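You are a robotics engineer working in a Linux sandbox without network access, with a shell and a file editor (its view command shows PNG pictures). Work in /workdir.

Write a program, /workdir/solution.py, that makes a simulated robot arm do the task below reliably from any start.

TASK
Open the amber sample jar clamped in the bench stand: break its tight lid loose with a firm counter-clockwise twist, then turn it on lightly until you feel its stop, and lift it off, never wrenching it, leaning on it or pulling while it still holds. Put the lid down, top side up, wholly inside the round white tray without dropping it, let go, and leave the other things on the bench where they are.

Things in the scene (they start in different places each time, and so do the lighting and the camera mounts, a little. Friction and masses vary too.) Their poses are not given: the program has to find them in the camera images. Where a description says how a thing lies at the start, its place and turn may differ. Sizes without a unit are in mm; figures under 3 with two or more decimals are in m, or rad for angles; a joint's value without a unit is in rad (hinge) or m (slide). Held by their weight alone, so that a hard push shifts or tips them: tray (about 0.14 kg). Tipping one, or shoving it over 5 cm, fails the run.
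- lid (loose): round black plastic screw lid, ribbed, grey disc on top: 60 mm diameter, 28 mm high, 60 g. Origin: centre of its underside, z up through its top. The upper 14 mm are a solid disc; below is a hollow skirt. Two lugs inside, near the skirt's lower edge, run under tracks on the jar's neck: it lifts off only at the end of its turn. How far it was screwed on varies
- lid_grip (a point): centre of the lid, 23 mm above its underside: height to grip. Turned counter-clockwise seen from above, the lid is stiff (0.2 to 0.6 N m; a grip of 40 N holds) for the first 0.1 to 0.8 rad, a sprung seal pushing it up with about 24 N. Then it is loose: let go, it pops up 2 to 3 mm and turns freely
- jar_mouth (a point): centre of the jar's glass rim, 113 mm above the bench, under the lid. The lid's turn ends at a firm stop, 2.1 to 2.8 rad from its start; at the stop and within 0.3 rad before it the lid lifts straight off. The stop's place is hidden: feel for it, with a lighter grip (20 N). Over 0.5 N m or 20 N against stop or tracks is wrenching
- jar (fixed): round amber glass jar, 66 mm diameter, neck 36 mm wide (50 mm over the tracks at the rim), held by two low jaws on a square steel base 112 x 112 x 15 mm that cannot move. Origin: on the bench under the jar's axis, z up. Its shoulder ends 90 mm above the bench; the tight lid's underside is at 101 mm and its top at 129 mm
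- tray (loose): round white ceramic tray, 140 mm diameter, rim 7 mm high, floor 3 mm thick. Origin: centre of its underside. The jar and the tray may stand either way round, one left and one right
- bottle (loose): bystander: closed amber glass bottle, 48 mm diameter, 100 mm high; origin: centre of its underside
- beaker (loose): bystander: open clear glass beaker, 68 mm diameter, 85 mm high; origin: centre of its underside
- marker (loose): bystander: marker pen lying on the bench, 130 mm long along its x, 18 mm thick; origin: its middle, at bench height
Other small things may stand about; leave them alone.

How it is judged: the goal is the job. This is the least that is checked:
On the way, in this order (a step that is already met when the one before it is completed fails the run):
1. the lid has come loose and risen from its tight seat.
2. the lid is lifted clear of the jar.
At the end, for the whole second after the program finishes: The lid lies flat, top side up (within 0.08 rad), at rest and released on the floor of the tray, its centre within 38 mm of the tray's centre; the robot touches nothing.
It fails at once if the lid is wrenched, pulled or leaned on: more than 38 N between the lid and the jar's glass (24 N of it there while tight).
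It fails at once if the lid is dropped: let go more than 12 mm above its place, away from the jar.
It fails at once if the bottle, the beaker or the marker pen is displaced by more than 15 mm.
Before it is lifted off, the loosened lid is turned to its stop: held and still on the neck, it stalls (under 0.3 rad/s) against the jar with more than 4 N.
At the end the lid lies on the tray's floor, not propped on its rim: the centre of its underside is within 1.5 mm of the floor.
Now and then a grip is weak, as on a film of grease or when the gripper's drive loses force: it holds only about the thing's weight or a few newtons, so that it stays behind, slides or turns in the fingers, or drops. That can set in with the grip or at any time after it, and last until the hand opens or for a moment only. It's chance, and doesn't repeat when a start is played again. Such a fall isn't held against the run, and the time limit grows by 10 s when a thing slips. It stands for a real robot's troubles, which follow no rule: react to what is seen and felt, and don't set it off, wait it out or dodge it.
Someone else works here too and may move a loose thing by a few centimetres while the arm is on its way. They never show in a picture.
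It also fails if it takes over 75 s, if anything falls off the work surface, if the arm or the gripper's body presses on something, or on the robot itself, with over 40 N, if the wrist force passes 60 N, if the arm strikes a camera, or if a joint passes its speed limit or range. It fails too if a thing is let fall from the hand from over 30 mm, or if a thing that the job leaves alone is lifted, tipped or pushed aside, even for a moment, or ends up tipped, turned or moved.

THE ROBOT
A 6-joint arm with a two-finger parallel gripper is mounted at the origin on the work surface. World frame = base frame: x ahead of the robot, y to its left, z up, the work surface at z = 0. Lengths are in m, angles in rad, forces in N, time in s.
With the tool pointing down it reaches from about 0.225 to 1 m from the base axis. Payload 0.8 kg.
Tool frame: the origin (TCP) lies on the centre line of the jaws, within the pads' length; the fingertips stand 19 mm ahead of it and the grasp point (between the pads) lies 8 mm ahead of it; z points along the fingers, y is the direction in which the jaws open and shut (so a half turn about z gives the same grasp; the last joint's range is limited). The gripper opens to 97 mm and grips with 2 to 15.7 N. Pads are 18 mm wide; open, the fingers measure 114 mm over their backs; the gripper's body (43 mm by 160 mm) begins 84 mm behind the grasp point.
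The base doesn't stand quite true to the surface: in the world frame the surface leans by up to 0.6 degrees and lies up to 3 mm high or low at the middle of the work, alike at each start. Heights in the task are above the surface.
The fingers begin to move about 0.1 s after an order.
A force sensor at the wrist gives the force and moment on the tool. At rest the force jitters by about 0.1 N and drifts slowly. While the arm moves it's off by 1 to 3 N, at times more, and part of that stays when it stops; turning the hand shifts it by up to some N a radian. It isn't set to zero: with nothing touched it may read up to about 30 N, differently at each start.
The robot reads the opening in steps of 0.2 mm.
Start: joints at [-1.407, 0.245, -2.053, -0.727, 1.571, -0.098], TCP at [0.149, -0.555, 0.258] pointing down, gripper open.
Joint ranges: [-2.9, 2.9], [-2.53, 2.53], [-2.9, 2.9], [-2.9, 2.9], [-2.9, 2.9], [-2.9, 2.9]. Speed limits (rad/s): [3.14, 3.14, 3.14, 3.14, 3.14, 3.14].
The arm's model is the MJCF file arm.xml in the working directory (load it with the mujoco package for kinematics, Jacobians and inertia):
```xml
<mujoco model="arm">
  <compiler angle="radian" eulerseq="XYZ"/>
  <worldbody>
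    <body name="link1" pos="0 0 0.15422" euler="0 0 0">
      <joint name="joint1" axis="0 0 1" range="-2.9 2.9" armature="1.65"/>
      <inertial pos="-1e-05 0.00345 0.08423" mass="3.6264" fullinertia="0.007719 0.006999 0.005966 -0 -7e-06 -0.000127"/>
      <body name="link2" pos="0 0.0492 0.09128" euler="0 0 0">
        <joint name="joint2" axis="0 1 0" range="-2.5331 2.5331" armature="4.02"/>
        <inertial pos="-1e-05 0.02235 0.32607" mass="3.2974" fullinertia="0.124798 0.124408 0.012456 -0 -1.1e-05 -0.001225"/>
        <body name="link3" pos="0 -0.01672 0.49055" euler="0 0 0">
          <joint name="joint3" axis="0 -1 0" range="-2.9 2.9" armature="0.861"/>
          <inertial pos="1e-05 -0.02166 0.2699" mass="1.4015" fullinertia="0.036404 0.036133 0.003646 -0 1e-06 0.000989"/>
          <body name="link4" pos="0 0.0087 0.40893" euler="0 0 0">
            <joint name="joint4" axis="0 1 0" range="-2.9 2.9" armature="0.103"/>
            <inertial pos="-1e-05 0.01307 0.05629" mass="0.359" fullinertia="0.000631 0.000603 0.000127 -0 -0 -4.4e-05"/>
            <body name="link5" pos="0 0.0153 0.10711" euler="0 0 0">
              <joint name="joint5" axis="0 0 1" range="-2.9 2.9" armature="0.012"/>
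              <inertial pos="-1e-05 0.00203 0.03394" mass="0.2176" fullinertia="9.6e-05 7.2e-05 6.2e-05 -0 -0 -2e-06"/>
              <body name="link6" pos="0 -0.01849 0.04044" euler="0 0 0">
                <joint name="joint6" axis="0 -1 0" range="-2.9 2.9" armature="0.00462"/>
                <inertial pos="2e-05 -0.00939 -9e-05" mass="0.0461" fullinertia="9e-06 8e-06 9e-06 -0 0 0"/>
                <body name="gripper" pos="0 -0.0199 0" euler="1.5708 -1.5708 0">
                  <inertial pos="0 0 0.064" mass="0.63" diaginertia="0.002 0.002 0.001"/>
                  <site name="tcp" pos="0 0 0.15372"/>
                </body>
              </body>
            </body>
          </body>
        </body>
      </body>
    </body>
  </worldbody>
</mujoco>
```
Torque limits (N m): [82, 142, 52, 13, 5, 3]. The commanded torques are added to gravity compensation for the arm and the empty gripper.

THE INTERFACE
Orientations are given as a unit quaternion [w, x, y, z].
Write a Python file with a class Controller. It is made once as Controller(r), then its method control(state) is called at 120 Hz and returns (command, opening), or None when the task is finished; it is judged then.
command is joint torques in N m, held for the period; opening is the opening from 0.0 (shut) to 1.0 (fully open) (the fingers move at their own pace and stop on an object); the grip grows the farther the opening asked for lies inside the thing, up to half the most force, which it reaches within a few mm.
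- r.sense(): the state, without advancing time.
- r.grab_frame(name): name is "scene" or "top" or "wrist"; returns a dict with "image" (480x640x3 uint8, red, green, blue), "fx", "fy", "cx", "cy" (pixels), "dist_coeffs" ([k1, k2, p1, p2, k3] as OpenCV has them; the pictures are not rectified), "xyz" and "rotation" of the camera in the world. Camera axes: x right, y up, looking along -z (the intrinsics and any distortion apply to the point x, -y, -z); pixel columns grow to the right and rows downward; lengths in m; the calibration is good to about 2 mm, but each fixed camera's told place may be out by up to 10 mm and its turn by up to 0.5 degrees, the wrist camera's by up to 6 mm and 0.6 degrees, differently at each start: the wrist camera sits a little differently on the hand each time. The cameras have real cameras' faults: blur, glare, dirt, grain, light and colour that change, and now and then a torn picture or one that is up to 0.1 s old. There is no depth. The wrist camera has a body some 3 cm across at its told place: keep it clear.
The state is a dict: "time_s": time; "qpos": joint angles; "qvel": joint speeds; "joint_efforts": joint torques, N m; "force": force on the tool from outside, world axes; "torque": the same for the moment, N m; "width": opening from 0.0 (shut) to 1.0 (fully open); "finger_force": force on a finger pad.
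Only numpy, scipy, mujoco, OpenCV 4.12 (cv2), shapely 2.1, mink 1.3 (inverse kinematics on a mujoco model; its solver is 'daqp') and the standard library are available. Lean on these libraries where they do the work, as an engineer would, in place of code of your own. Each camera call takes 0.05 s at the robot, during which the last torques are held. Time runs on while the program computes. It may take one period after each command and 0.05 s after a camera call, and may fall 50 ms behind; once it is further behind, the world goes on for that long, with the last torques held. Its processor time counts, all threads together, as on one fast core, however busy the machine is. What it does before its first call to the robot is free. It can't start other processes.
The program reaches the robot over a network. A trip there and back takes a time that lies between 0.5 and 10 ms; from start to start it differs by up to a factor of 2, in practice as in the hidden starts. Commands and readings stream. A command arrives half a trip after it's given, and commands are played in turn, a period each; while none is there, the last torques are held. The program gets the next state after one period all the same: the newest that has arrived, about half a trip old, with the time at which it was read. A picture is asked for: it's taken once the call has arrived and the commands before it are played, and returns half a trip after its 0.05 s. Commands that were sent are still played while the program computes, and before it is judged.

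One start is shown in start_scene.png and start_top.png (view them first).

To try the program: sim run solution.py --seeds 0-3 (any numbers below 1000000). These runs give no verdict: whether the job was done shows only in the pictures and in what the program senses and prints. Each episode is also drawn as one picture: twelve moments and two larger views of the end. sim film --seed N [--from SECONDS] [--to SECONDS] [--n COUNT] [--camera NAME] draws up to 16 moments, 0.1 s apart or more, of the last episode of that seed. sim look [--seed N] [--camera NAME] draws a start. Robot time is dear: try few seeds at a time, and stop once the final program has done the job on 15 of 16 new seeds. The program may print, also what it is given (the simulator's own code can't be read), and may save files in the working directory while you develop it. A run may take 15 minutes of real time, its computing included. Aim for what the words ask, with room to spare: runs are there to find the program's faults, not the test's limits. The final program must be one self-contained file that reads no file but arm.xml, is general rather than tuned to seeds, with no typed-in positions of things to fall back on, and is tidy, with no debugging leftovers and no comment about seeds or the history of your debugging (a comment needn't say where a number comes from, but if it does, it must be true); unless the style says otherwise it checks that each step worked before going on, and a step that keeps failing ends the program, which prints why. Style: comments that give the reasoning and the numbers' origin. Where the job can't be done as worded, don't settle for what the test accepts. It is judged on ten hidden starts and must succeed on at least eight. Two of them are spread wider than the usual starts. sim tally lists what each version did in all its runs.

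View /workdir/start_scene.png

View /workdir/start_top.png

```bash
cd /workdir; ls -la; cat arm.xml | head -5; sim --help; sim run --help; sim look --help; sim film --help; nproc; python -V
```

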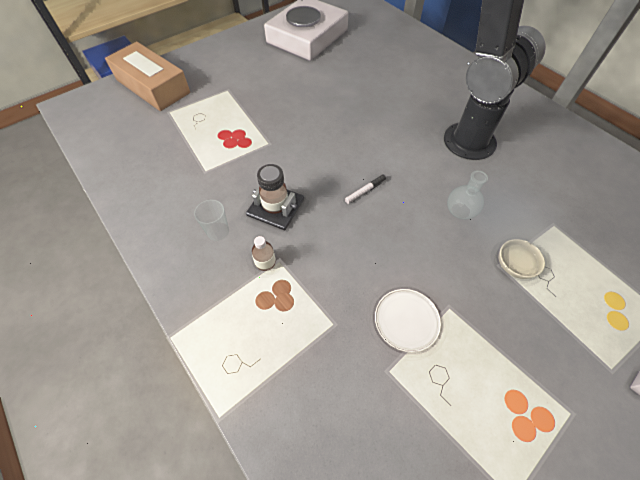

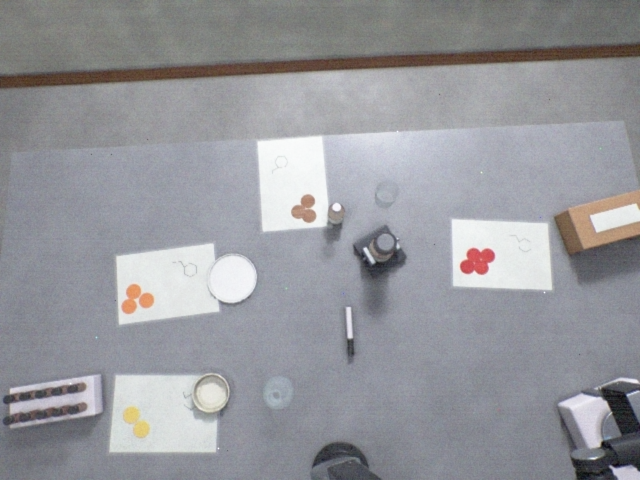

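```text
total 828
drwxr-xr-x  3 agent agent   4096 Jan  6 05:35 .
drwxr-xr-x 23 root  root    4096 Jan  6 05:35 ..
-rw-r--r--  1 agent agent   2066 Jan  1  1970 arm.xml
drwxr-xr-x  2 agent agent   4096 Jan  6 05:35 pics
-rw-r--r--  1 agent agent 392087 Jan  1  1970 start_scene.png
-rw-r--r--  1 agent agent 438270 Jan  1  1970 start_top.png
<mujoco model="arm">
  <compiler angle="radian" eulerseq="XYZ"/>
  <worldbody>
    <body name="link1" pos="0 0 0.15422" euler="0 0 0">
      <joint name="joint1" axis="0 0 1" range="-2.9 2.9" armature="1.65"/>
usage: sim [-h] {run,look,film,tally} ...

positional arguments:
  {run,look,film,tally}

options:
  -h, --help            show this help message and exit
usage: sim run [-h] [--seeds SEEDS] [--film] program

positional arguments:
  program

options:
  -h, --help     show this help message and exit
  --seeds SEEDS
  --film
usage: sim look [-h] [--seed SEED] [--camera CAMERA]

options:
  -h, --help       show this help message and exit
  --seed SEED
  --camera CAMERA
usage: sim film [-h] [--seed SEED] [--from START] [--to STOP] [--n N]
                [--camera CAMERA]

options:
  -h, --help       show this help message and exit
  --seed SEED
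  --from START
  --to STOP
  --n N
  --camera CAMERA
4
Python 3.13.15
```

```bash
cd /workdir; ls -la . pics; sim tally; for s in 1 2 3; do sim look --seed $s; done; sim look --seed 1 --camera wrist; ls pics
```

```text
.:
total 828
drwxr-xr-x  3 agent agent   4096 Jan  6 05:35 .
drwxr-xr-x 23 root  root    4096 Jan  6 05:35 ..
-rw-r--r--  1 agent agent   2066 Jan  1  1970 arm.xml
drwxr-xr-x  2 agent agent   4096 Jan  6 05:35 pics
-rw-r--r--  1 agent agent 392087 Jan  1  1970 start_scene.png
-rw-r--r--  1 agent agent 438270 Jan  1  1970 start_top.png

pics:
total 8
drwxr-xr-x 2 agent agent 4096 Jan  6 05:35 .
drwxr-xr-x 3 agent agent 4096 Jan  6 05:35 ..
no runs yet
picture: /workdir/pics/look_1.png
picture: /workdir/pics/look_2.png
picture: /workdir/pics/look_3.png
picture: /workdir/pics/look_4.png
look_1.png
look_2.png
look_3.png
look_4.png
```

View /workdir/pics/look_1.png

View /workdir/pics/look_2.png

View /workdir/pics/look_3.png

View /workdir/pics/look_4.png

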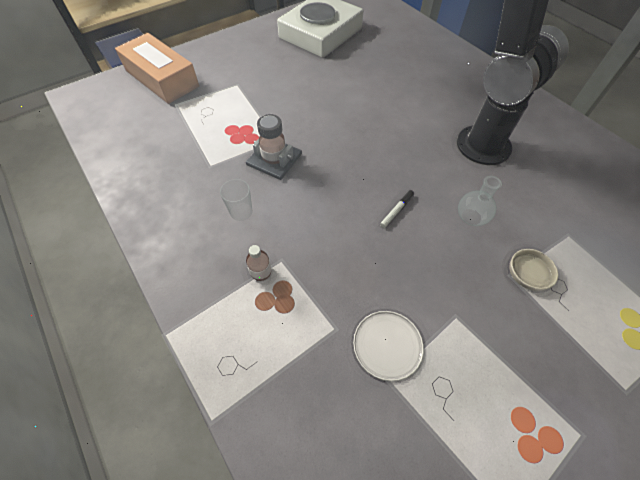

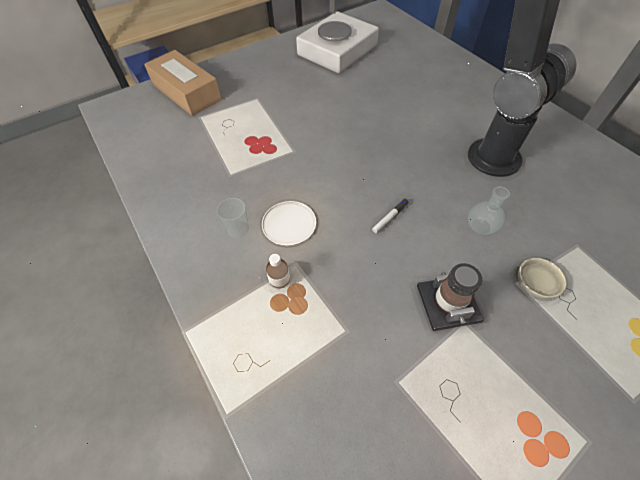

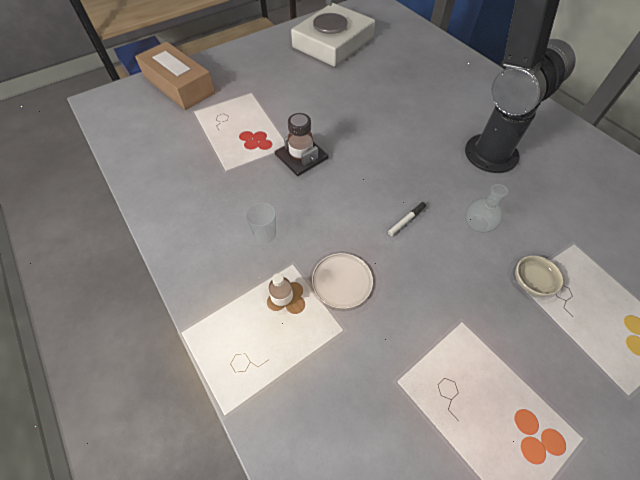

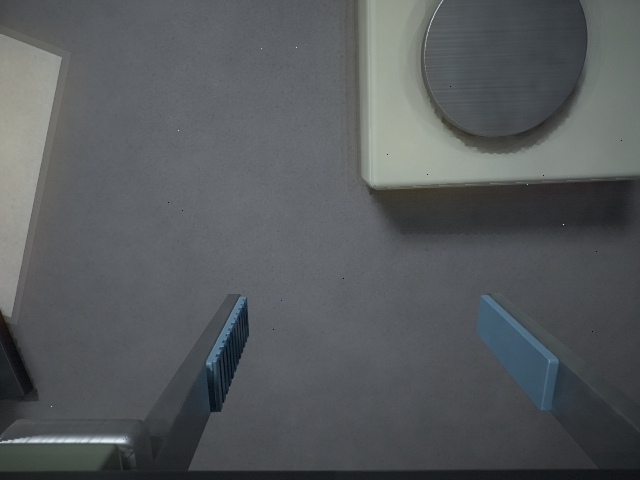

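```bash
cd /workdir; mkdir -p dev data; cat > dev/cap.py <<'E'
import numpy as np, pickle, time, os
class Controller:
    def __init__(s, r):
        s.r=r; s.n=0; s.d={'frames':[], 'st':[]}
    def control(s, st):
        s.d['st'].append(st); s.n+=1
        if s.n<=5:
            nm=['top','scene','wrist','top','scene'][s.n-1]
            s.d['frames'].append((nm,s.r.grab_frame(nm)))
        if s.n>10:
            k=len([f for f in os.listdir('/workdir/data') if f.startswith('cap')])
            fn='/workdir/data/cap_%d.pkl'%int(abs(s.d['frames'][0][1]['xyz'][0])*1e6)
            pickle.dump(s.d,open(fn,'wb')); print(fn)
            return None
        return -np.array([10,20,5,.5,.1,.03])*st['qvel'],1.0
E
time sim run dev/cap.py --seeds 0-7; ls data; python - <<'E'
import pickle,glob,numpy as np
np.set_printoptions(precision=4,suppress=True)
d=pickle.load(open(glob.glob('data/cap*')[0],'rb'))
for n,f in d['frames'][:3]: print(n,{k:v for k,v in f.items() if k!='image'})
print(d['st'][0]);print(d['st'][-1]);print([s['time_s'] for s in d['st']])
E
```

```text
seed 0: ran (1.64 s)
  peaks (forces smoothed over 0.04 s; joint_speed as a share of its limit): {'wrist_N': 0.04, 'joint_speed': 0.0}
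  printed:
    /workdir/data/cap_371076.pkl
seed 1: ran (1.64 s)
  peaks (forces smoothed over 0.04 s; joint_speed as a share of its limit): {'wrist_N': 0.04, 'joint_speed': 0.0}
  printed:
    /workdir/data/cap_348656.pkl
seed 2: ran (1.64 s)
  peaks (forces smoothed over 0.04 s; joint_speed as a share of its limit): {'wrist_N': 0.04, 'joint_speed': 0.0}
  printed:
    /workdir/data/cap_363610.pkl
seed 3: ran (1.64 s)
  peaks (forces smoothed over 0.04 s; joint_speed as a share of its limit): {'wrist_N': 0.04, 'joint_speed': 0.0}
  printed:
    /workdir/data/cap_376174.pkl
seed 4: ran (1.64 s)
  peaks (forces smoothed over 0.04 s; joint_speed as a share of its limit): {'wrist_N': 0.04, 'joint_speed': 0.0}
  printed:
    /workdir/data/cap_350535.pkl
seed 5: ran (1.64 s)
  peaks (forces smoothed over 0.04 s; joint_speed as a share of its limit): {'wrist_N': 0.04, 'joint_speed': 0.0}
  printed:
    /workdir/data/cap_360668.pkl
seed 6: ran (1.64 s)
  peaks (forces smoothed over 0.04 s; joint_speed as a share of its limit): {'wrist_N': 0.04, 'joint_speed': 0.0}
  printed:
    /workdir/data/cap_386076.pkl
seed 7: ran (1.64 s)
  peaks (forces smoothed over 0.04 s; joint_speed as a share of its limit): {'wrist_N': 0.04, 'joint_speed': 0.0}
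  printed:
    /workdir/data/cap_344419.pkl
seed 0 drawn, picture: /workdir/pics/film_8_0.png
seed 1 drawn, picture: /workdir/pics/film_8_1.png
seed 2 drawn, picture: /workdir/pics/film_8_2.png
seed 3 drawn, picture: /workdir/pics/film_8_3.png
seed 4 drawn, picture: /workdir/pics/film_8_4.png
seed 5 drawn, picture: /workdir/pics/film_8_5.png
seed 6 drawn, picture: /workdir/pics/film_8_6.png
seed 7 drawn, picture: /workdir/pics/film_8_7.png
8 run
cap_344419.pkl
cap_348656.pkl
cap_350535.pkl
cap_360668.pkl
cap_363610.pkl
cap_371076.pkl
cap_376174.pkl
cap_386076.pkl
top {'fx': 434.88, 'fy': 434.32, 'cx': 322.87, 'cy': 239.47, 'dist_coeffs': array([-0.0541,  0.0611, -0.001 , -0.0001, -0.0206]), 'xyz': array([0.3861, 0.0005, 1.2295]), 'rotation': array([ 0.7088,  0.0687, -0.0658, -0.699 ])}
scene {'fx': 367.67999999999995, 'fy': 367.67999999999995, 'cx': 319.5, 'cy': 239.5, 'dist_coeffs': array([0., 0., 0., 0., 0.]), 'xyz': array([0.8215, 0.3687, 0.771 ]), 'rotation': array([0.2785, 0.079 , 0.2528, 0.9232])}
wrist {'fx': 393.48, 'fy': 393.06, 'cx': 321.21, 'cy': 242.27, 'dist_coeffs': array([-0.0554,  0.0592, -0.0007,  0.001 , -0.0198]), 'xyz': array([ 0.187 , -0.615 ,  0.3897]), 'rotation': array([-0.1295,  0.0165, -0.1262,  0.9834])}
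{'time_s': 0.0, 'qpos': array([-1.4074,  0.2458, -2.0532, -0.7262,  1.5708, -0.0984]), 'qvel': array([-0.0005,  0.0007,  0.    , -0.0004, -0.0003,  0.0002]), 'joint_efforts': array([ -0.0062, -13.5621,   8.0438,  -1.4743,   0.0416,   0.0216]), 'force': array([-7.91  , 20.041 ,  2.2384]), 'torque': array([ 0.6228,  0.3011, -0.542 ]), 'finger_force': 0.0, 'width': 0.9990990057995028}
{'time_s': 0.3417, 'qpos': array([-1.4074,  0.2458, -2.0532, -0.7262,  1.5708, -0.0984]), 'qvel': array([ 0.001 ,  0.0005, -0.0002,  0.0002, -0.    ,  0.0003]), 'joint_efforts': array([ -0.0068, -13.7216,   8.1833,  -1.4818,  -0.0742,  -0.047 ]), 'force': array([-7.7724, 20.1238,  2.1961]), 'torque': array([ 0.6142,  0.3001, -0.5399]), 'finger_force': 0.0, 'width': 0.9990990057995028}
[0.0, 0.0583, 0.1167, 0.1833, 0.2417, 0.3, 0.3083, 0.3167, 0.325, 0.3333, 0.3417]

real	0m19.034s
user	0m0.023s
sys	0m0.013s
```

```bash
cd /workdir; cat > dev/geo.py <<'E'
import numpy as np, cv2, mujoco, pickle, glob
from scipy.spatial.transform import Rotation as Rot
np.set_printoptions(precision=4,suppress=True,linewidth=170)
def camR(f): return Rot.from_quat(f['rotation'],scalar_first=True).as_matrix()@np.diag([1,-1,-1])
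def proj(f,P):
    c=(P-f['xyz'])@camR(f); x=c[...,0]/c[...,2]; y=c[...,1]/c[...,2]
    k1,k2,p1,p2,k3=f['dist_coeffs']; r=x*x+y*y; g=1+r*(k1+r*(k2+r*k3))
    return np.stack([f['fx']*(x*g+2*p1*x*y+p2*(r+2*x*x))+f['cx'],f['fy']*(y*g+p1*(r+2*y*y)+2*p2*x*y)+f['cy']],-1)
def ortho(f,z,x0,x1,y0,y1,res):
    X,Y=np.meshgrid(np.arange(x1,x0,-res),np.arange(y1,y0,-res),indexing='ij')
    uv=proj(f,np.stack([X,Y,X*0+z],-1)).astype(np.float32)
    return cv2.remap(f['image'],uv[...,0],uv[...,1],cv2.INTER_CUBIC)
E
python - <<'E'
import sys; sys.path.insert(0,'dev')
from geo import *
m=mujoco.MjModel.from_xml_path('arm.xml');D=mujoco.MjData(m)
ims=[]
for fn in sorted(glob.glob('data/cap*')):
    d=pickle.load(open(fn,'rb'))
    D.qpos[:]=d['st'][0]['qpos'];mujoco.mj_forward(m,D);R=D.site_xmat[0].reshape(3,3);p=D.site_xpos[0]
    f=d['frames'][2][1]
    print(R.T@(f['xyz']-p),(R.T@camR(f)).ravel())
    ims.append(ortho(d['frames'][0][1],0,.15,.85,-.45,.45,.0018))
print(R)
cv2.imwrite('pics/a.png',np.vstack([np.hstack(ims[:4]),np.hstack(ims[4:])])[...,::-1])
M=np.zeros((6,6));
try: mujoco.mj_fullM(m,M,D.qM)
except Exception as e: print(e); mujoco.mj_fullM(m,D,M)
print(M,mujoco.__version__)
E
```

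View /workdir/pics/a.png

View /workdir/pics/film_8_0.png

```text
[ 0.0677 -0.0215 -0.1331] [ 0.0001 -0.9681 -0.2505  1.      0.0001  0.0001 -0.     -0.2505  0.9681]
[ 0.0677 -0.0215 -0.1331] [ 0.0001 -0.9681 -0.2505  1.      0.0001  0.0001 -0.     -0.2505  0.9681]
[ 0.0677 -0.0215 -0.1331] [ 0.0001 -0.9681 -0.2505  1.      0.0001  0.0001 -0.     -0.2505  0.9681]
[ 0.0677 -0.0215 -0.1331] [ 0.0001 -0.9681 -0.2505  1.      0.0001  0.0001 -0.     -0.2505  0.9681]
[ 0.0677 -0.0215 -0.1331] [ 0.0001 -0.9681 -0.2505  1.      0.0001  0.0001 -0.     -0.2505  0.9681]
[ 0.0677 -0.0215 -0.1331] [ 0.0001 -0.9681 -0.2505  1.      0.0001  0.0001 -0.     -0.2505  0.9681]
[ 0.0677 -0.0215 -0.1331] [ 0.0001 -0.9681 -0.2505  1.      0.0001  0.0001 -0.     -0.2505  0.9681]
[ 0.0677 -0.0215 -0.1331] [ 0.0001 -0.9681 -0.2505  1.      0.0001  0.0001 -0.     -0.2505  0.9681]
[[ 0.2588 -0.9659 -0.0003]
 [-0.9659 -0.2588  0.002 ]
 [-0.002  -0.0002 -1.    ]]
mj_fullM(): incompatible function arguments. The following argument types are supported:
    1. (m: mujoco._structs.MjModel, d: mujoco._structs.MjData, dst: typing.Annotated[numpy.typing.NDArray[numpy.float64], "[m, n]", "flags.writeable", "flags.c_contiguous"]) -> None

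Invoked with: <mujoco._structs.MjModel object at 0x7f1fec79b7f0>, array([[0., 0., 0., 0., 0., 0.],
       [0., 0., 0., 0., 0., 0.],
       [0., 0., 0., 0., 0., 0.],
       [0., 0., 0., 0., 0., 0.],
       [0., 0., 0., 0., 0., 0.],
       [0., 0., 0., 0., 0., 0.]]), array([ 2.2584,  5.2067, -0.0915,  1.3659, -0.2889, -0.0248,  0.1325, -0.0933,  0.0801,  0.0037,  0.0207,  0.    , -0.    ,  0.    ,  0.0374,  0.0056,  0.    , -0.    ,
        0.    ,  0.    , -0.001 ])
[[ 2.2584 -0.0915 -0.0248  0.0037  0.0374 -0.001 ]
 [-0.0915  5.2067 -0.2889  0.0801  0.      0.    ]
 [-0.0248 -0.2889  1.3659 -0.0933 -0.      0.    ]
 [ 0.0037  0.0801 -0.0933  0.1325  0.     -0.    ]
 [ 0.0374  0.     -0.      0.      0.0207  0.    ]
 [-0.001   0.      0.     -0.      0.      0.0056]] 3.10.0
```

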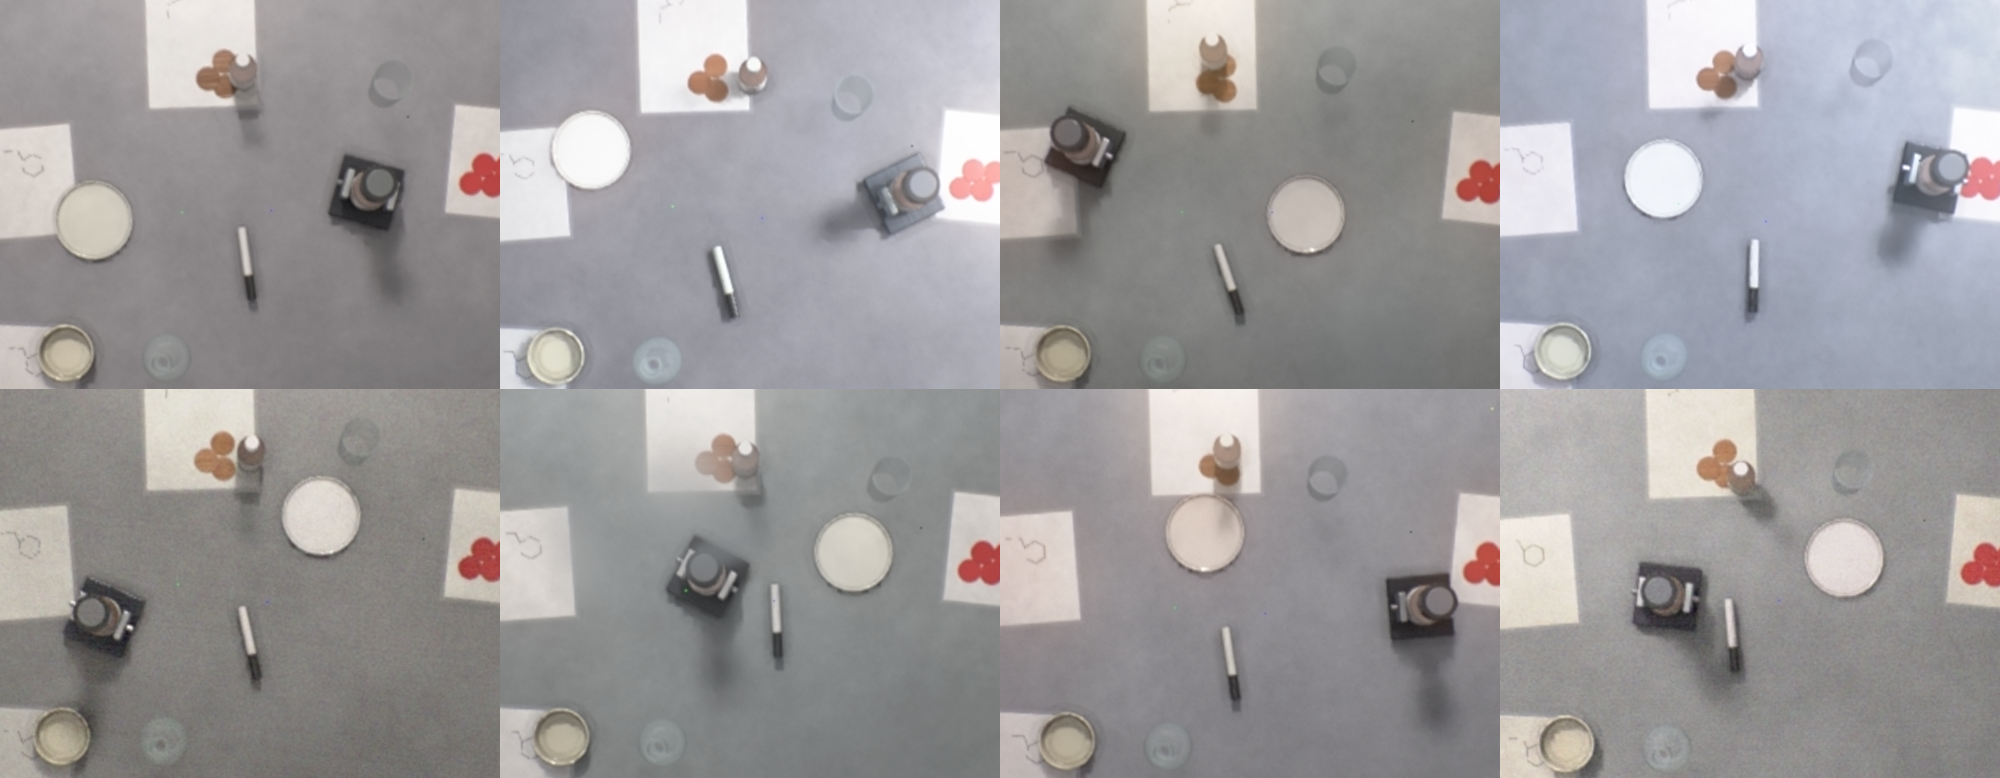

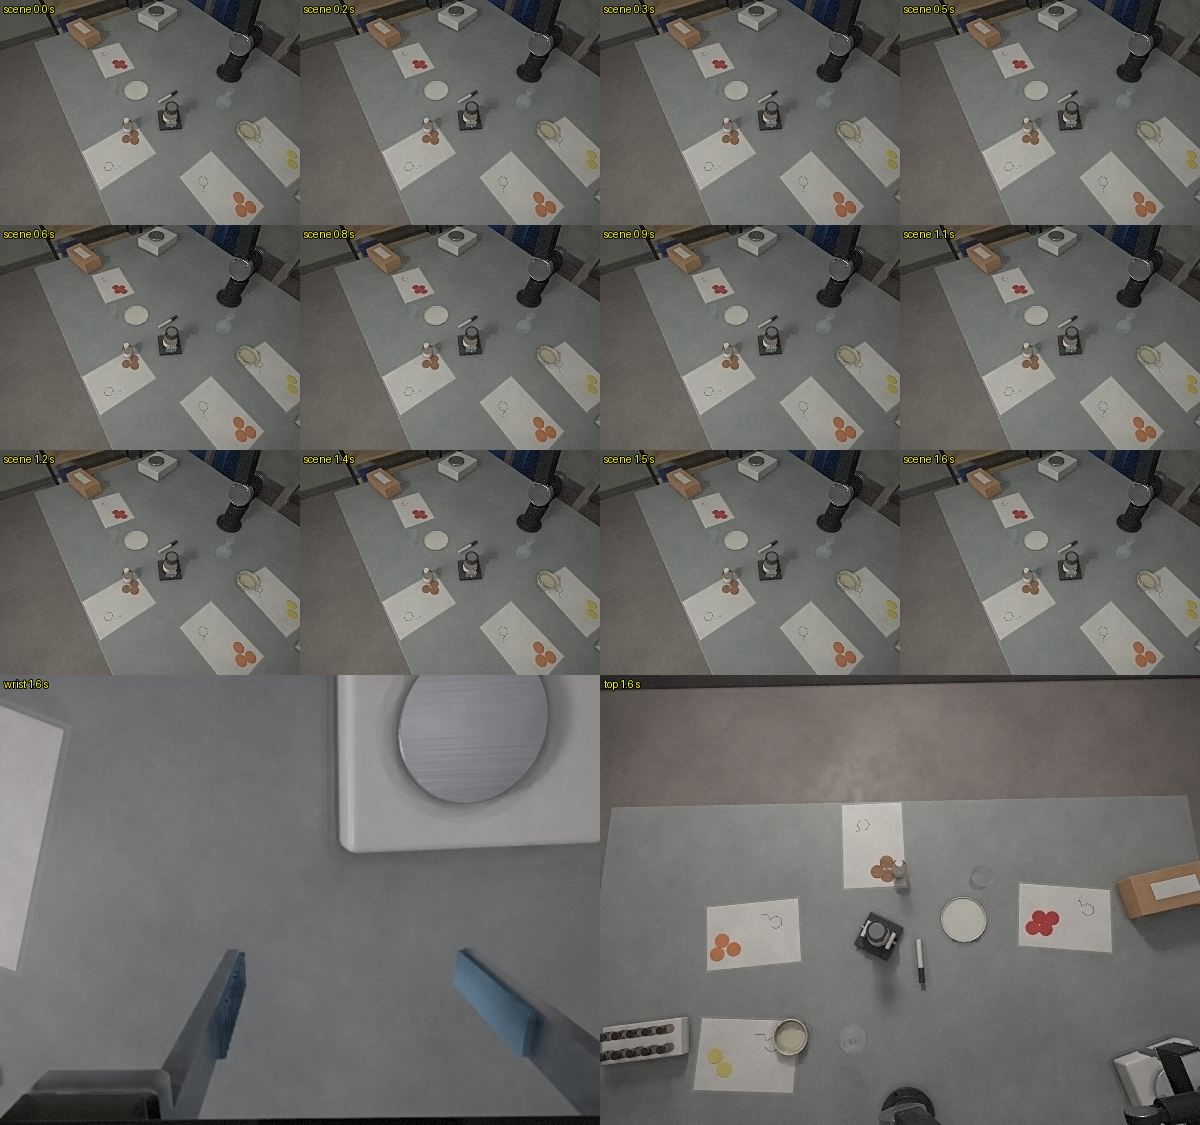

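```bash
cd /workdir; cat > dev/det.py <<'E'
import sys,time; sys.path.insert(0,'dev')
from geo import *
res=.0025;B=(.15,.9,-.55,.55)
def edges(f,z):
    im=ortho(f,z,*B,res); g=np.log(cv2.GaussianBlur(im.astype(np.float32).mean(2),(0,0),.7)+15)
    gx=cv2.Sobel(g,cv2.CV_32F,1,0)/8;gy=cv2.Sobel(g,cv2.CV_32F,0,1)/8
    n=np.sqrt(gx*gx+gy*gy+.015**2); return gx/n,gy/n,im
def ring(e,R,sign):
    n=int(R/res)+3;y,x=np.mgrid[-n:n+1,-n:n+1];r=np.hypot(x,y)+1e-9
    w=np.exp(-.5*((r-R/res)/.6)**2);w/=w.sum();c=x/r;s=y/r
    F=lambda a,k:cv2.filter2D(a,-1,k.astype(np.float32))
    if sign: return sign*(F(e[0],w*c)+F(e[1],w*s))
    return F(e[0]**2-e[1]**2,w*(c*c-s*s))+F(2*e[0]*e[1],w*2*c*s)
def peaks(S,n=3):
    S=S.copy();o=[]
    for _ in range(n):
        i,j=np.unravel_index(S.argmax(),S.shape);o.append((B[1]-i*res,B[3]-j*res,S[i,j]));cv2.circle(S,(int(j),int(i)),16,-9,-1)
    return np.array(o)
k=cv2.getStructuringElement(cv2.MORPH_ELLIPSE,(21,21));rows=[]
for fn in sorted(glob.glob('data/cap*')):
    d=pickle.load(open(fn,'rb'));t,s=d['frames'][0][1],d['frames'][1][1]
    T=[ring(edges(f,.006),.069,0) for f in(t,s)]
    L=[]
    for f in (t,s):
        e=edges(f,.129);L.append((ring(e,.031,1)+ring(e,.022,-1))/2)
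    pt=peaks((T[0]+cv2.dilate(T[1],k))/2);pl=peaks((L[0]+cv2.dilate(L[1],k))/2)
    print(pt.ravel().round(2),pl.ravel().round(2))
    x,y,_=pl[0];rows.append(np.vstack([ortho(f,.129,x-.06,x+.06,y-.06,y+.06,.0005)[:240,:240] for f in(t,s)]))
cv2.imwrite('pics/a.png',np.hstack(rows)[...,::-1])
E
python dev/det.py
```

View /workdir/pics/a.png

```text
[ 0.46  0.28  0.8   0.5  -0.21  0.52  0.19  0.33  0.46] [ 0.5  -0.2   0.71  0.51 -0.16  0.35  0.54 -0.13  0.35]
[0.58 0.29 0.9  0.2  0.36 0.52 0.61 0.26 0.47] [ 0.5  -0.27  0.8   0.48 -0.22  0.38  0.64 -0.16  0.36]
[ 0.46 -0.1   0.88  0.59  0.29  0.48  0.2   0.35  0.45] [ 0.58  0.29  0.8   0.63  0.31  0.34  0.68 -0.13  0.32]
[ 0.53  0.16  0.91  0.2   0.33  0.52  0.53 -0.31  0.4 ] [ 0.53 -0.32  0.78  0.69 -0.19  0.42  0.55 -0.27  0.37]
[ 0.62 -0.13  0.93  0.59 -0.1   0.53  0.41  0.27  0.46] [0.44 0.26 0.71 0.72 0.07 0.32 0.66 0.01 0.3 ]
[ 0.56 -0.18  0.88  0.52 -0.19  0.47  0.5   0.08  0.44] [0.51 0.08 0.68 0.48 0.05 0.45 0.69 0.01 0.33]
[ 0.59  0.08  0.81  0.45 -0.3   0.51  0.6   0.12  0.49] [ 0.46 -0.3   0.7   0.47 -0.26  0.4   0.65 -0.12  0.36]
[ 0.55 -0.17  0.93  0.2   0.34  0.52  0.47  0.15  0.44] [0.48 0.15 0.69 0.69 0.06 0.32 0.46 0.1  0.31]
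```

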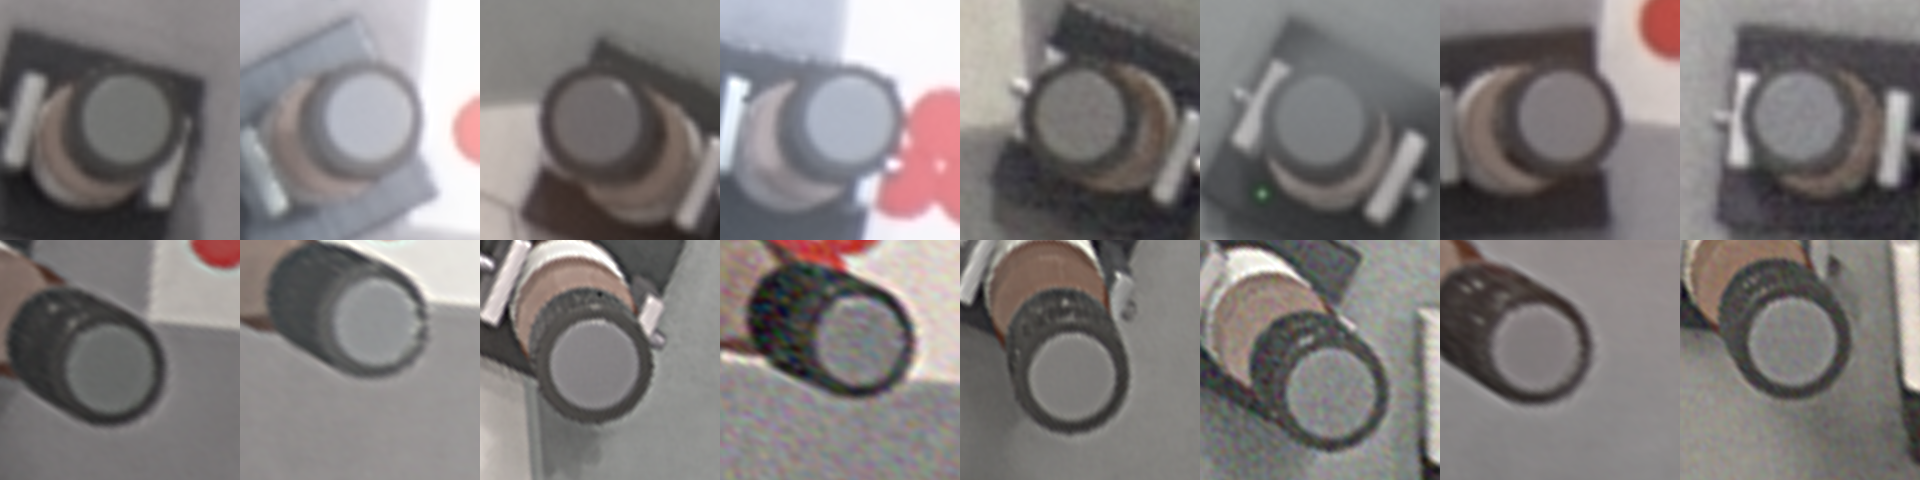

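```bash
cd /workdir; cat > dev/base.py <<'E'
import cv2, mink, mujoco, numpy as np, pickle
from scipy.spatial.transform import Rotation
cv2.setNumThreads(1)
DT=1/120
def camR(f): return Rotation.from_quat(f['rotation'],scalar_first=True).as_matrix()@np.diag([1,-1,-1])
def proj(f,P):
    c=(P-f['xyz'])@camR(f); x=c[...,0]/c[...,2]; y=c[...,1]/c[...,2]
    k1,k2,p1,p2,k3=f['dist_coeffs']; r=x*x+y*y; g=1+r*(k1+r*(k2+r*k3))
    return np.stack([f['fx']*(x*g+2*p1*x*y+p2*(r+2*x*x))+f['cx'],f['fy']*(y*g+p1*(r+2*y*y)+2*p2*x*y)+f['cy']],-1)
def ortho(f,z,x0,x1,y0,y1,res):
    X,Y=np.meshgrid(np.arange(x1,x0,-res),np.arange(y1,y0,-res),indexing='ij')
    uv=proj(f,np.stack([X,Y,X*0+z],-1)).astype(np.float32)
    return cv2.remap(f['image'],uv[...,0],uv[...,1],cv2.INTER_CUBIC)
E
sed -n '3,18p' dev/det.py >> dev/base.py; cat dev/base.py - > dev/ex1.py <<'E'
def down(yaw):
    c,s=np.cos(yaw),np.sin(yaw); return np.array([[c,s,0],[s,-c,0],[0,0,-1.]])
class Controller:
    def __init__(s,r):
        s.r=r; s.m=mujoco.MjModel.from_xml_path('arm.xml'); s.d=mujoco.MjData(s.m)
        s.cfg=mink.Configuration(s.m); s.task=mink.FrameTask('tcp','site',1.,1.)
        s.M=np.zeros((6,6)); s.I=np.zeros(6); s.v=np.zeros(6); s.log=[]; s.fr=[]; s.op=1.
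        s.cfg.update(np.array([-1.407, 0.245, -2.053, -0.727, 1.571, -0.098])); s.task.set_target_from_configuration(s.cfg); mink.solve_ik(s.cfg,[s.task],DT,'daqp',1e-9)
        s.g=s.job()
    def ik(s):
        s.task.set_target(mink.SE3.from_rotation_and_translation(mink.SO3.from_matrix(down(s.ref[3])),s.ref[:3]))
        v=mink.solve_ik(s.cfg,[s.task],DT,'daqp',1e-9); s.cfg.integrate_inplace(v,DT); return v
    def control(s,st):
        s.st=st; s.d.qpos[:]=st['qpos']; mujoco.mj_forward(s.m,s.d); mujoco.mj_fullM(s.m,s.d,s.M)
        try: next(s.g)
        except StopIteration:
            pickle.dump((s.log,s.fr),open('/workdir/data/ex1.pkl','wb')); return None
        q=s.cfg.q; v=s.ik(); a=(v-s.v)/DT; s.v=v
        e=q-v*DT-st['qpos']; w=np.array([20,20,22,26,30,34.])
        Md=np.diag(s.M); s.I+=Md*w*w*e*3*DT
        tau=s.M@a+Md*(w*w*e+1.4*w*(v-st['qvel']))+s.I
        s.log.append(dict(st,tau=tau,qd=q,vd=v,ad=a,Ma=s.M@a,p=s.d.site_xpos[0].copy(),R=s.d.site_xmat[0].copy(),ref=s.ref.copy(),op=s.op))
        return tau,s.op
    def move(s,g,T):
        a=s.ref.copy(); n=int(T/DT)
        for i in range(1,n+1):
            u=i/n; s.ref=a+(np.array(g)-a)*u**3*(10-15*u+6*u*u); yield
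    def wait(s,T):
        for i in range(int(T/DT)): yield
    def snap(s):
        yield from s.wait(.5); s.fr.append((s.r.grab_frame('wrist'),s.st)); yield
    def job(s):
        s.cfg.update(s.st['qpos']); s.ref=np.r_[s.d.site_xpos[0],s.st['qpos'][0]-s.st['qpos'][5]]
        s.ik();s.ik()
        L=[]
        for n in('top','scene'):
            e=edges(s.r.grab_frame(n),.129);L.append((ring(e,.031,1)+ring(e,.022,-1))/2)
        x,y,_=peaks(L[0]+cv2.dilate(L[1],np.ones((17,17))))[0]; az=np.arctan2(y,x)
        yield from s.move([x,y,.22,az-1.5],2.2); yield from s.snap()
        yield from s.move([x,y,.17,az-1.5],.8); yield from s.snap()
        yield from s.move([x,y,.17,az],1.3); yield from s.snap()
        yield from s.move([x,y,.17,az+1.5],1.3); yield from s.snap()
        yield from s.move([x,y,.17,az-1.5],3); yield from s.snap()
        yield from s.move([x+.005,y+.005,.175,az-1.5],1); yield from s.move([x,y,.17,az-1.5],1)
        s.op=0; yield from s.wait(1.2); yield from s.snap()
E
sim run dev/ex1.py --seeds 1; python -c "import matplotlib; print(matplotlib.__version__)"
```

```text
seed 1: ran (16.62 s, 0.06 s of it while the program computed)
  peaks (forces smoothed over 0.04 s; joint_speed as a share of its limit): {'wrist_N': 0.49, 'joint_speed': 0.71}
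seed 1 drawn, picture: /workdir/pics/film_9_1.png
1 run
Traceback (most recent call last):
  File "<string>", line 1, in <module>
    import matplotlib; print(matplotlib.__version__)
    ^^^^^^^^^^^^^^^^^
ModuleNotFoundError: No module named 'matplotlib'
```

```bash
cd /workdir; cat >> dev/geo.py <<'E'
def plot(t,rows,fn='pics/p.png',W=1600,H=170):
    out=[];C=[(0,0,220),(0,150,0),(220,0,0),(0,160,220),(200,0,200),(0,0,0)]
    for name,Y in rows:
        Y=np.asarray(Y,float).reshape(len(t),-1);im=np.full((H,W,3),255,np.uint8);lo,hi=Y.min(),Y.max()+1e-9
        X=lambda v:70+(v-t[0])/(t[-1]-t[0])*(W-80);Z=lambda v:H-14-(v-lo)/(hi-lo)*(H-24)
        for v in np.linspace(lo,hi,5):
            cv2.line(im,(70,int(Z(v))),(W,int(Z(v))),(225,)*3);cv2.putText(im,'%.4g'%v,(0,int(Z(v))+4),0,.4,(0,0,0))
        for v in range(int(t[0])+1,int(t[-1])+1):
            cv2.line(im,(int(X(v)),0),(int(X(v)),H),(225,)*3);cv2.putText(im,str(v),(int(X(v)),H-2),0,.35,(0,0,0))
        for k in range(Y.shape[1]): cv2.polylines(im,[np.c_[X(t),Z(Y[:,k])].astype(np.int32)],False,C[k],1,cv2.LINE_AA)
        cv2.putText(im,name,(80,14),0,.5,(0,0,0));out.append(im)
    cv2.imwrite(fn,np.vstack(out))
E
python - <<'E'
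import sys; sys.path.insert(0,'dev')
from geo import *
log,fr=pickle.load(open('data/ex1.pkl','rb'));G=lambda k:np.array([l[k] for l in log]);t=G('time_s')
r=G('tau')-G('Ma')
plot(t,[('perr',1e3*(G('p')-G('ref')[:,:3])),('qerr',G('qd')-G('qpos')),('v',G('qvel')),('tau123',r[:,:3]),('tau456',r[:,3:]),('F',G('force')-G('force')[0]),('T',G('torque')-G('torque')[0]),('w',G('width')),('ff',G('finger_force'))])
I=[f['image'] for f,_ in fr];cv2.imwrite('pics/a.png',np.vstack([np.hstack(I[:3]),np.hstack(I[3:])])[...,::-1]);print(log[0]['force'],log[0]['torque'])
E
```

View /workdir/pics/p.png

View /workdir/pics/a.png

```text
[  2.271  -14.313   -6.5138] [ 0.0414 -0.0104  0.0474]
```

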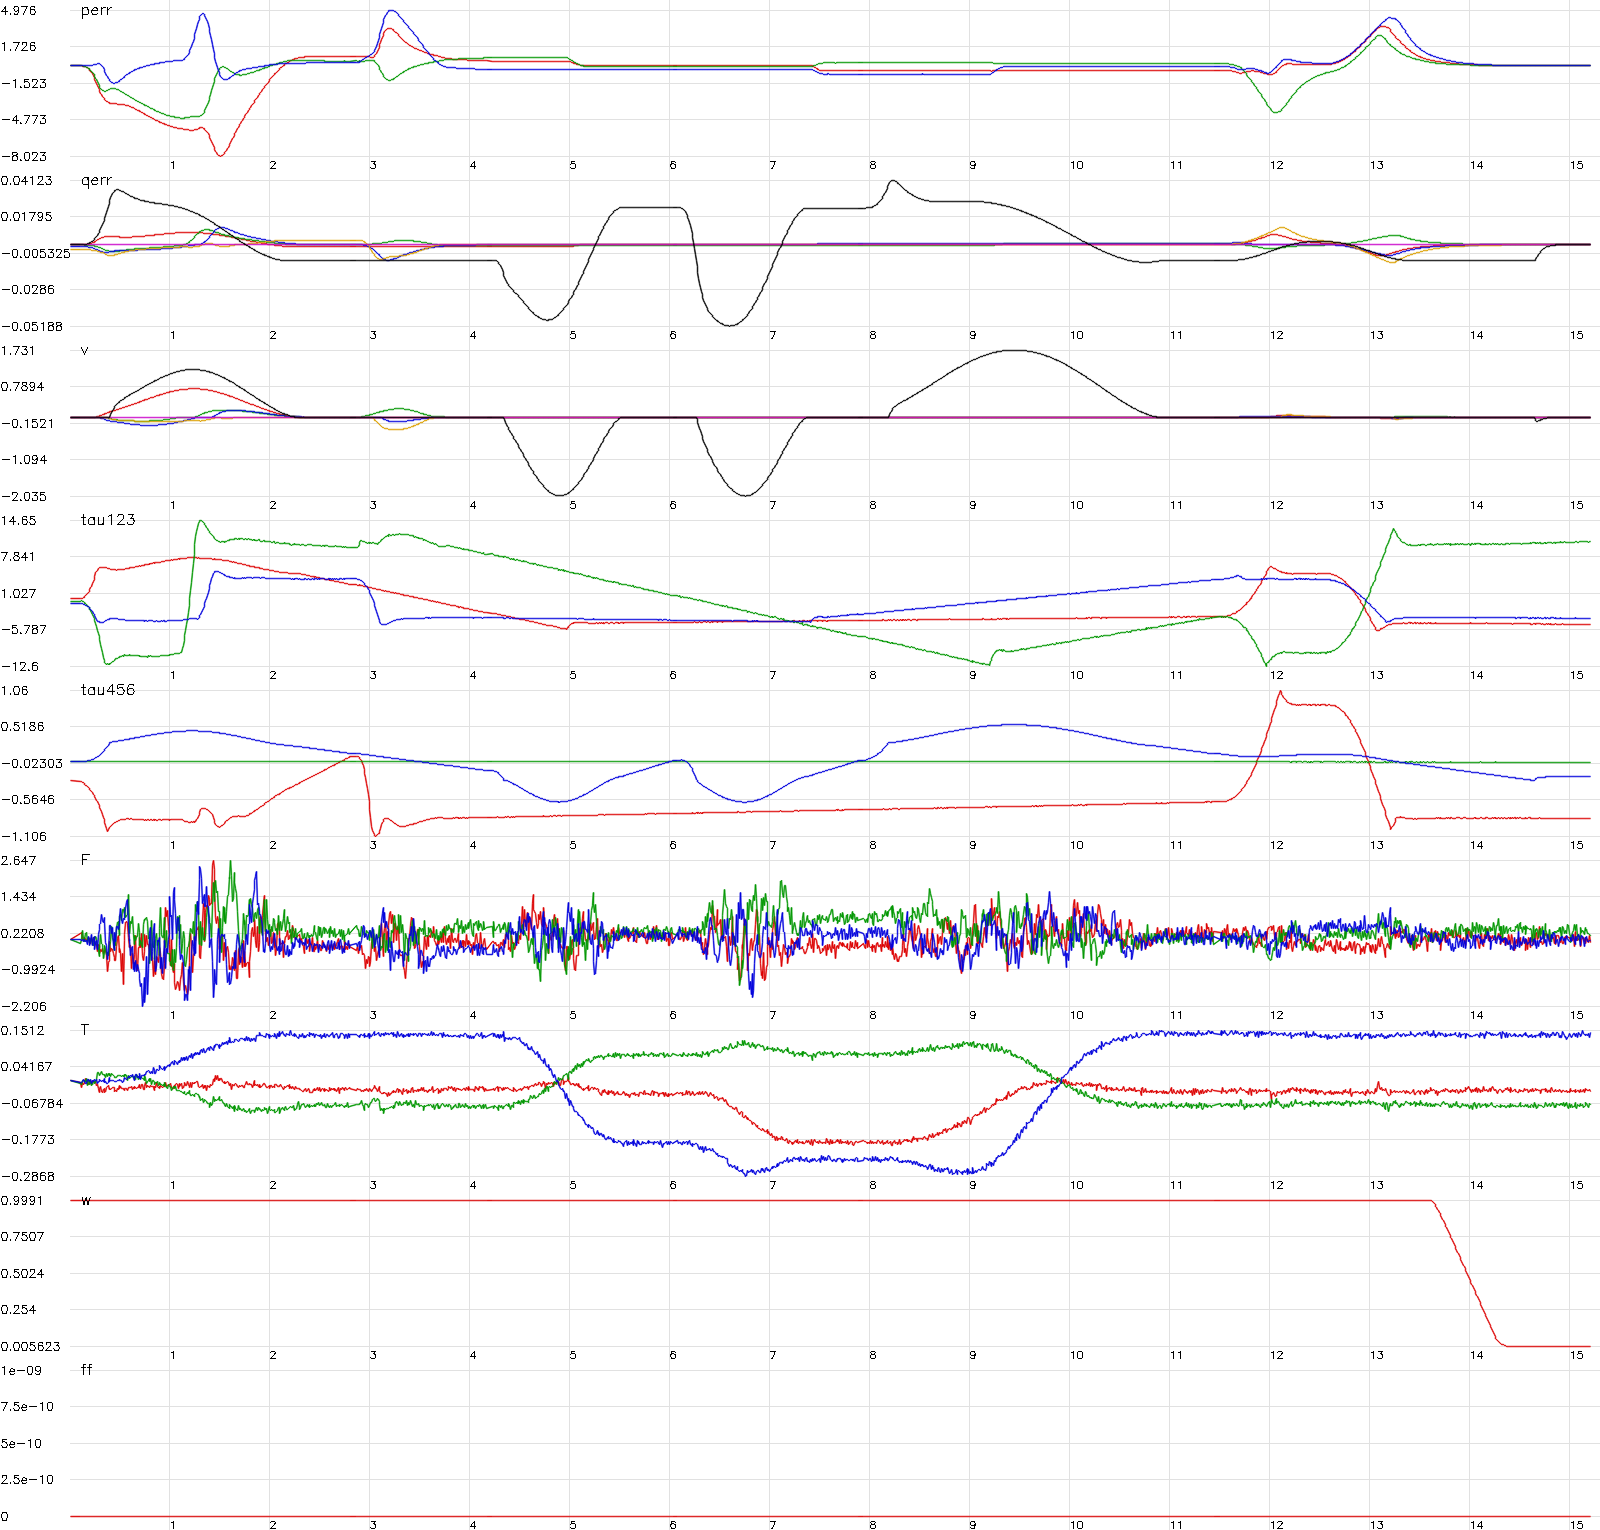

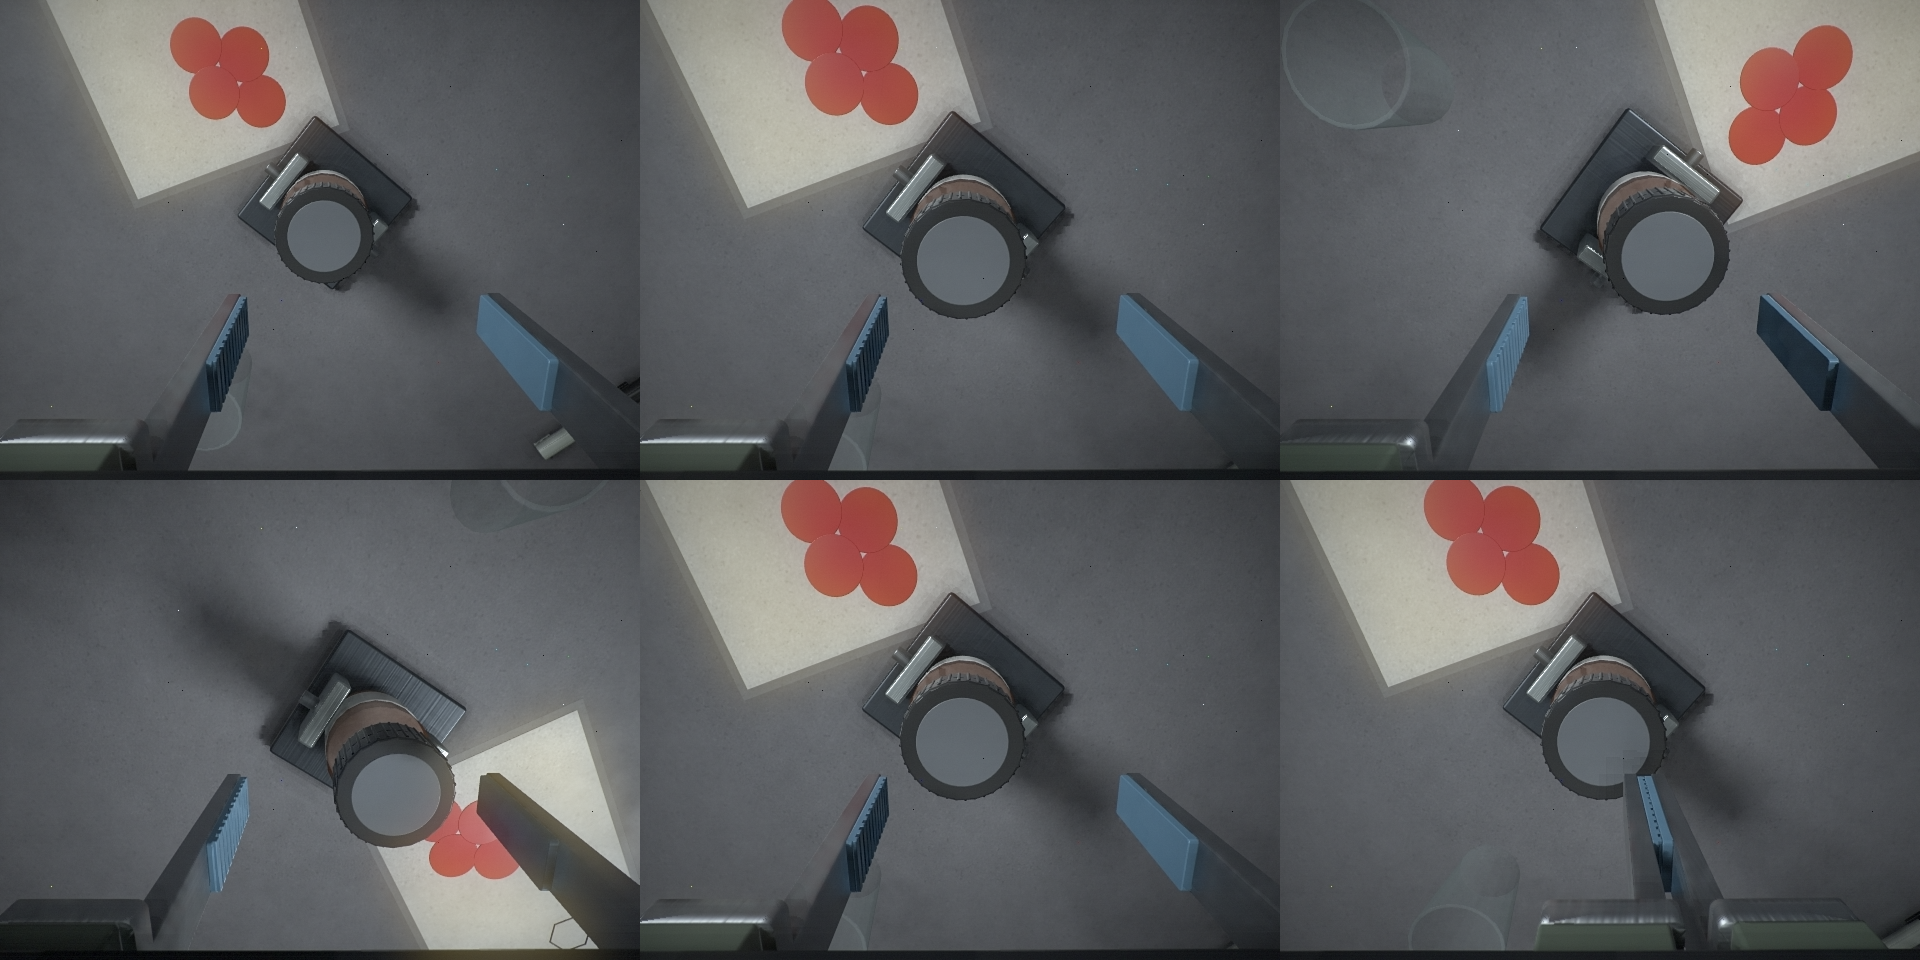

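```bash
cd /workdir; python - <<'E'
import sys; sys.path.insert(0,'dev')
from geo import *
log,fr=pickle.load(open('data/ex1.pkl','rb'));G=lambda k:np.array([l[k] for l in log]);t=G('time_s')
r=G('tau')-G('Ma');v=G('qvel')
for j in range(6):
    k=abs(v[:,j])>.02
    if k.sum()>5: print(j,np.linalg.lstsq(np.c_[np.sign(v[k,j]),v[k,j]],r[k,j])[0])
def fit(f,c,z,R):
    g=f['image'].astype(np.float32).mean(2)
    for span in(.007,.004,.002):
        a=np.linspace(0,2*np.pi,90,endpoint=False);u=np.c_[np.cos(a),np.sin(a)];rr=R+np.linspace(-span,span,81)
        P=c+u[:,None]*rr[None,:,None];uv=proj(f,np.dstack([P,np.full(P.shape[:2],z)])).astype(np.float32)
        pr=cv2.GaussianBlur(cv2.remap(g,uv[...,0],uv[...,1],cv2.INTER_CUBIC),(15,1),3);q=c+u*rr[np.gradient(pr,axis=1).argmin(1)][:,None]
        from scipy.optimize import least_squares
        s=least_squares(lambda x:np.linalg.norm(q-x[:2],axis=1)-x[2],[*c,R],loss='cauchy',f_scale=3e-4);c=s.x[:2];R=s.x[2]
    return c*1e3,R*1e3,np.median(abs(s.fun))*1e3
for (f,st),uv in zip(fr,[(324,236),(323,260),(387,256),(396,314),(322,262)]):
    d=camR(f)@[(uv[0]-f['cx'])/f['fx'],(uv[1]-f['cy'])/f['fy'],1];c=(f['xyz']+d*(.129-f['xyz'][2])/d[2])[:2]
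    print(fit(f,c,.129,.0225),f['xyz'],st['qpos'][5])
E
```

```text
0 [4.7778 3.7383]
1 [10.5791  4.5777]
2 [3.8626 1.2131]
3 [0.8513 0.2332]
5 [0.2297 0.1826]
(array([ 513.7163, -292.576 ]), np.float64(21.587162286812294), np.float64(0.04343732340012993)) [ 0.4914 -0.3423  0.3535] 1.4105958310770776
(array([ 513.4674, -292.8153]), np.float64(21.503823569946015), np.float64(0.04001479485760129)) [ 0.4913 -0.3422  0.3028] 1.4105926896684224
(array([ 509.7512, -287.808 ]), np.float64(21.49014344077907), np.float64(0.033997718764559176)) [ 0.5701 -0.2845  0.3028] -0.12291400312690524
(array([ 504.6548, -291.2315]), np.float64(21.410387596659078), np.float64(0.05155549368904798)) [ 0.5166 -0.2034  0.3024] -1.6227103796436018
(array([ 513.4577, -292.8272]), np.float64(21.496642794230297), np.float64(0.042730183976272956)) [ 0.4903 -0.3427  0.303 ] 1.4109806391810673
```

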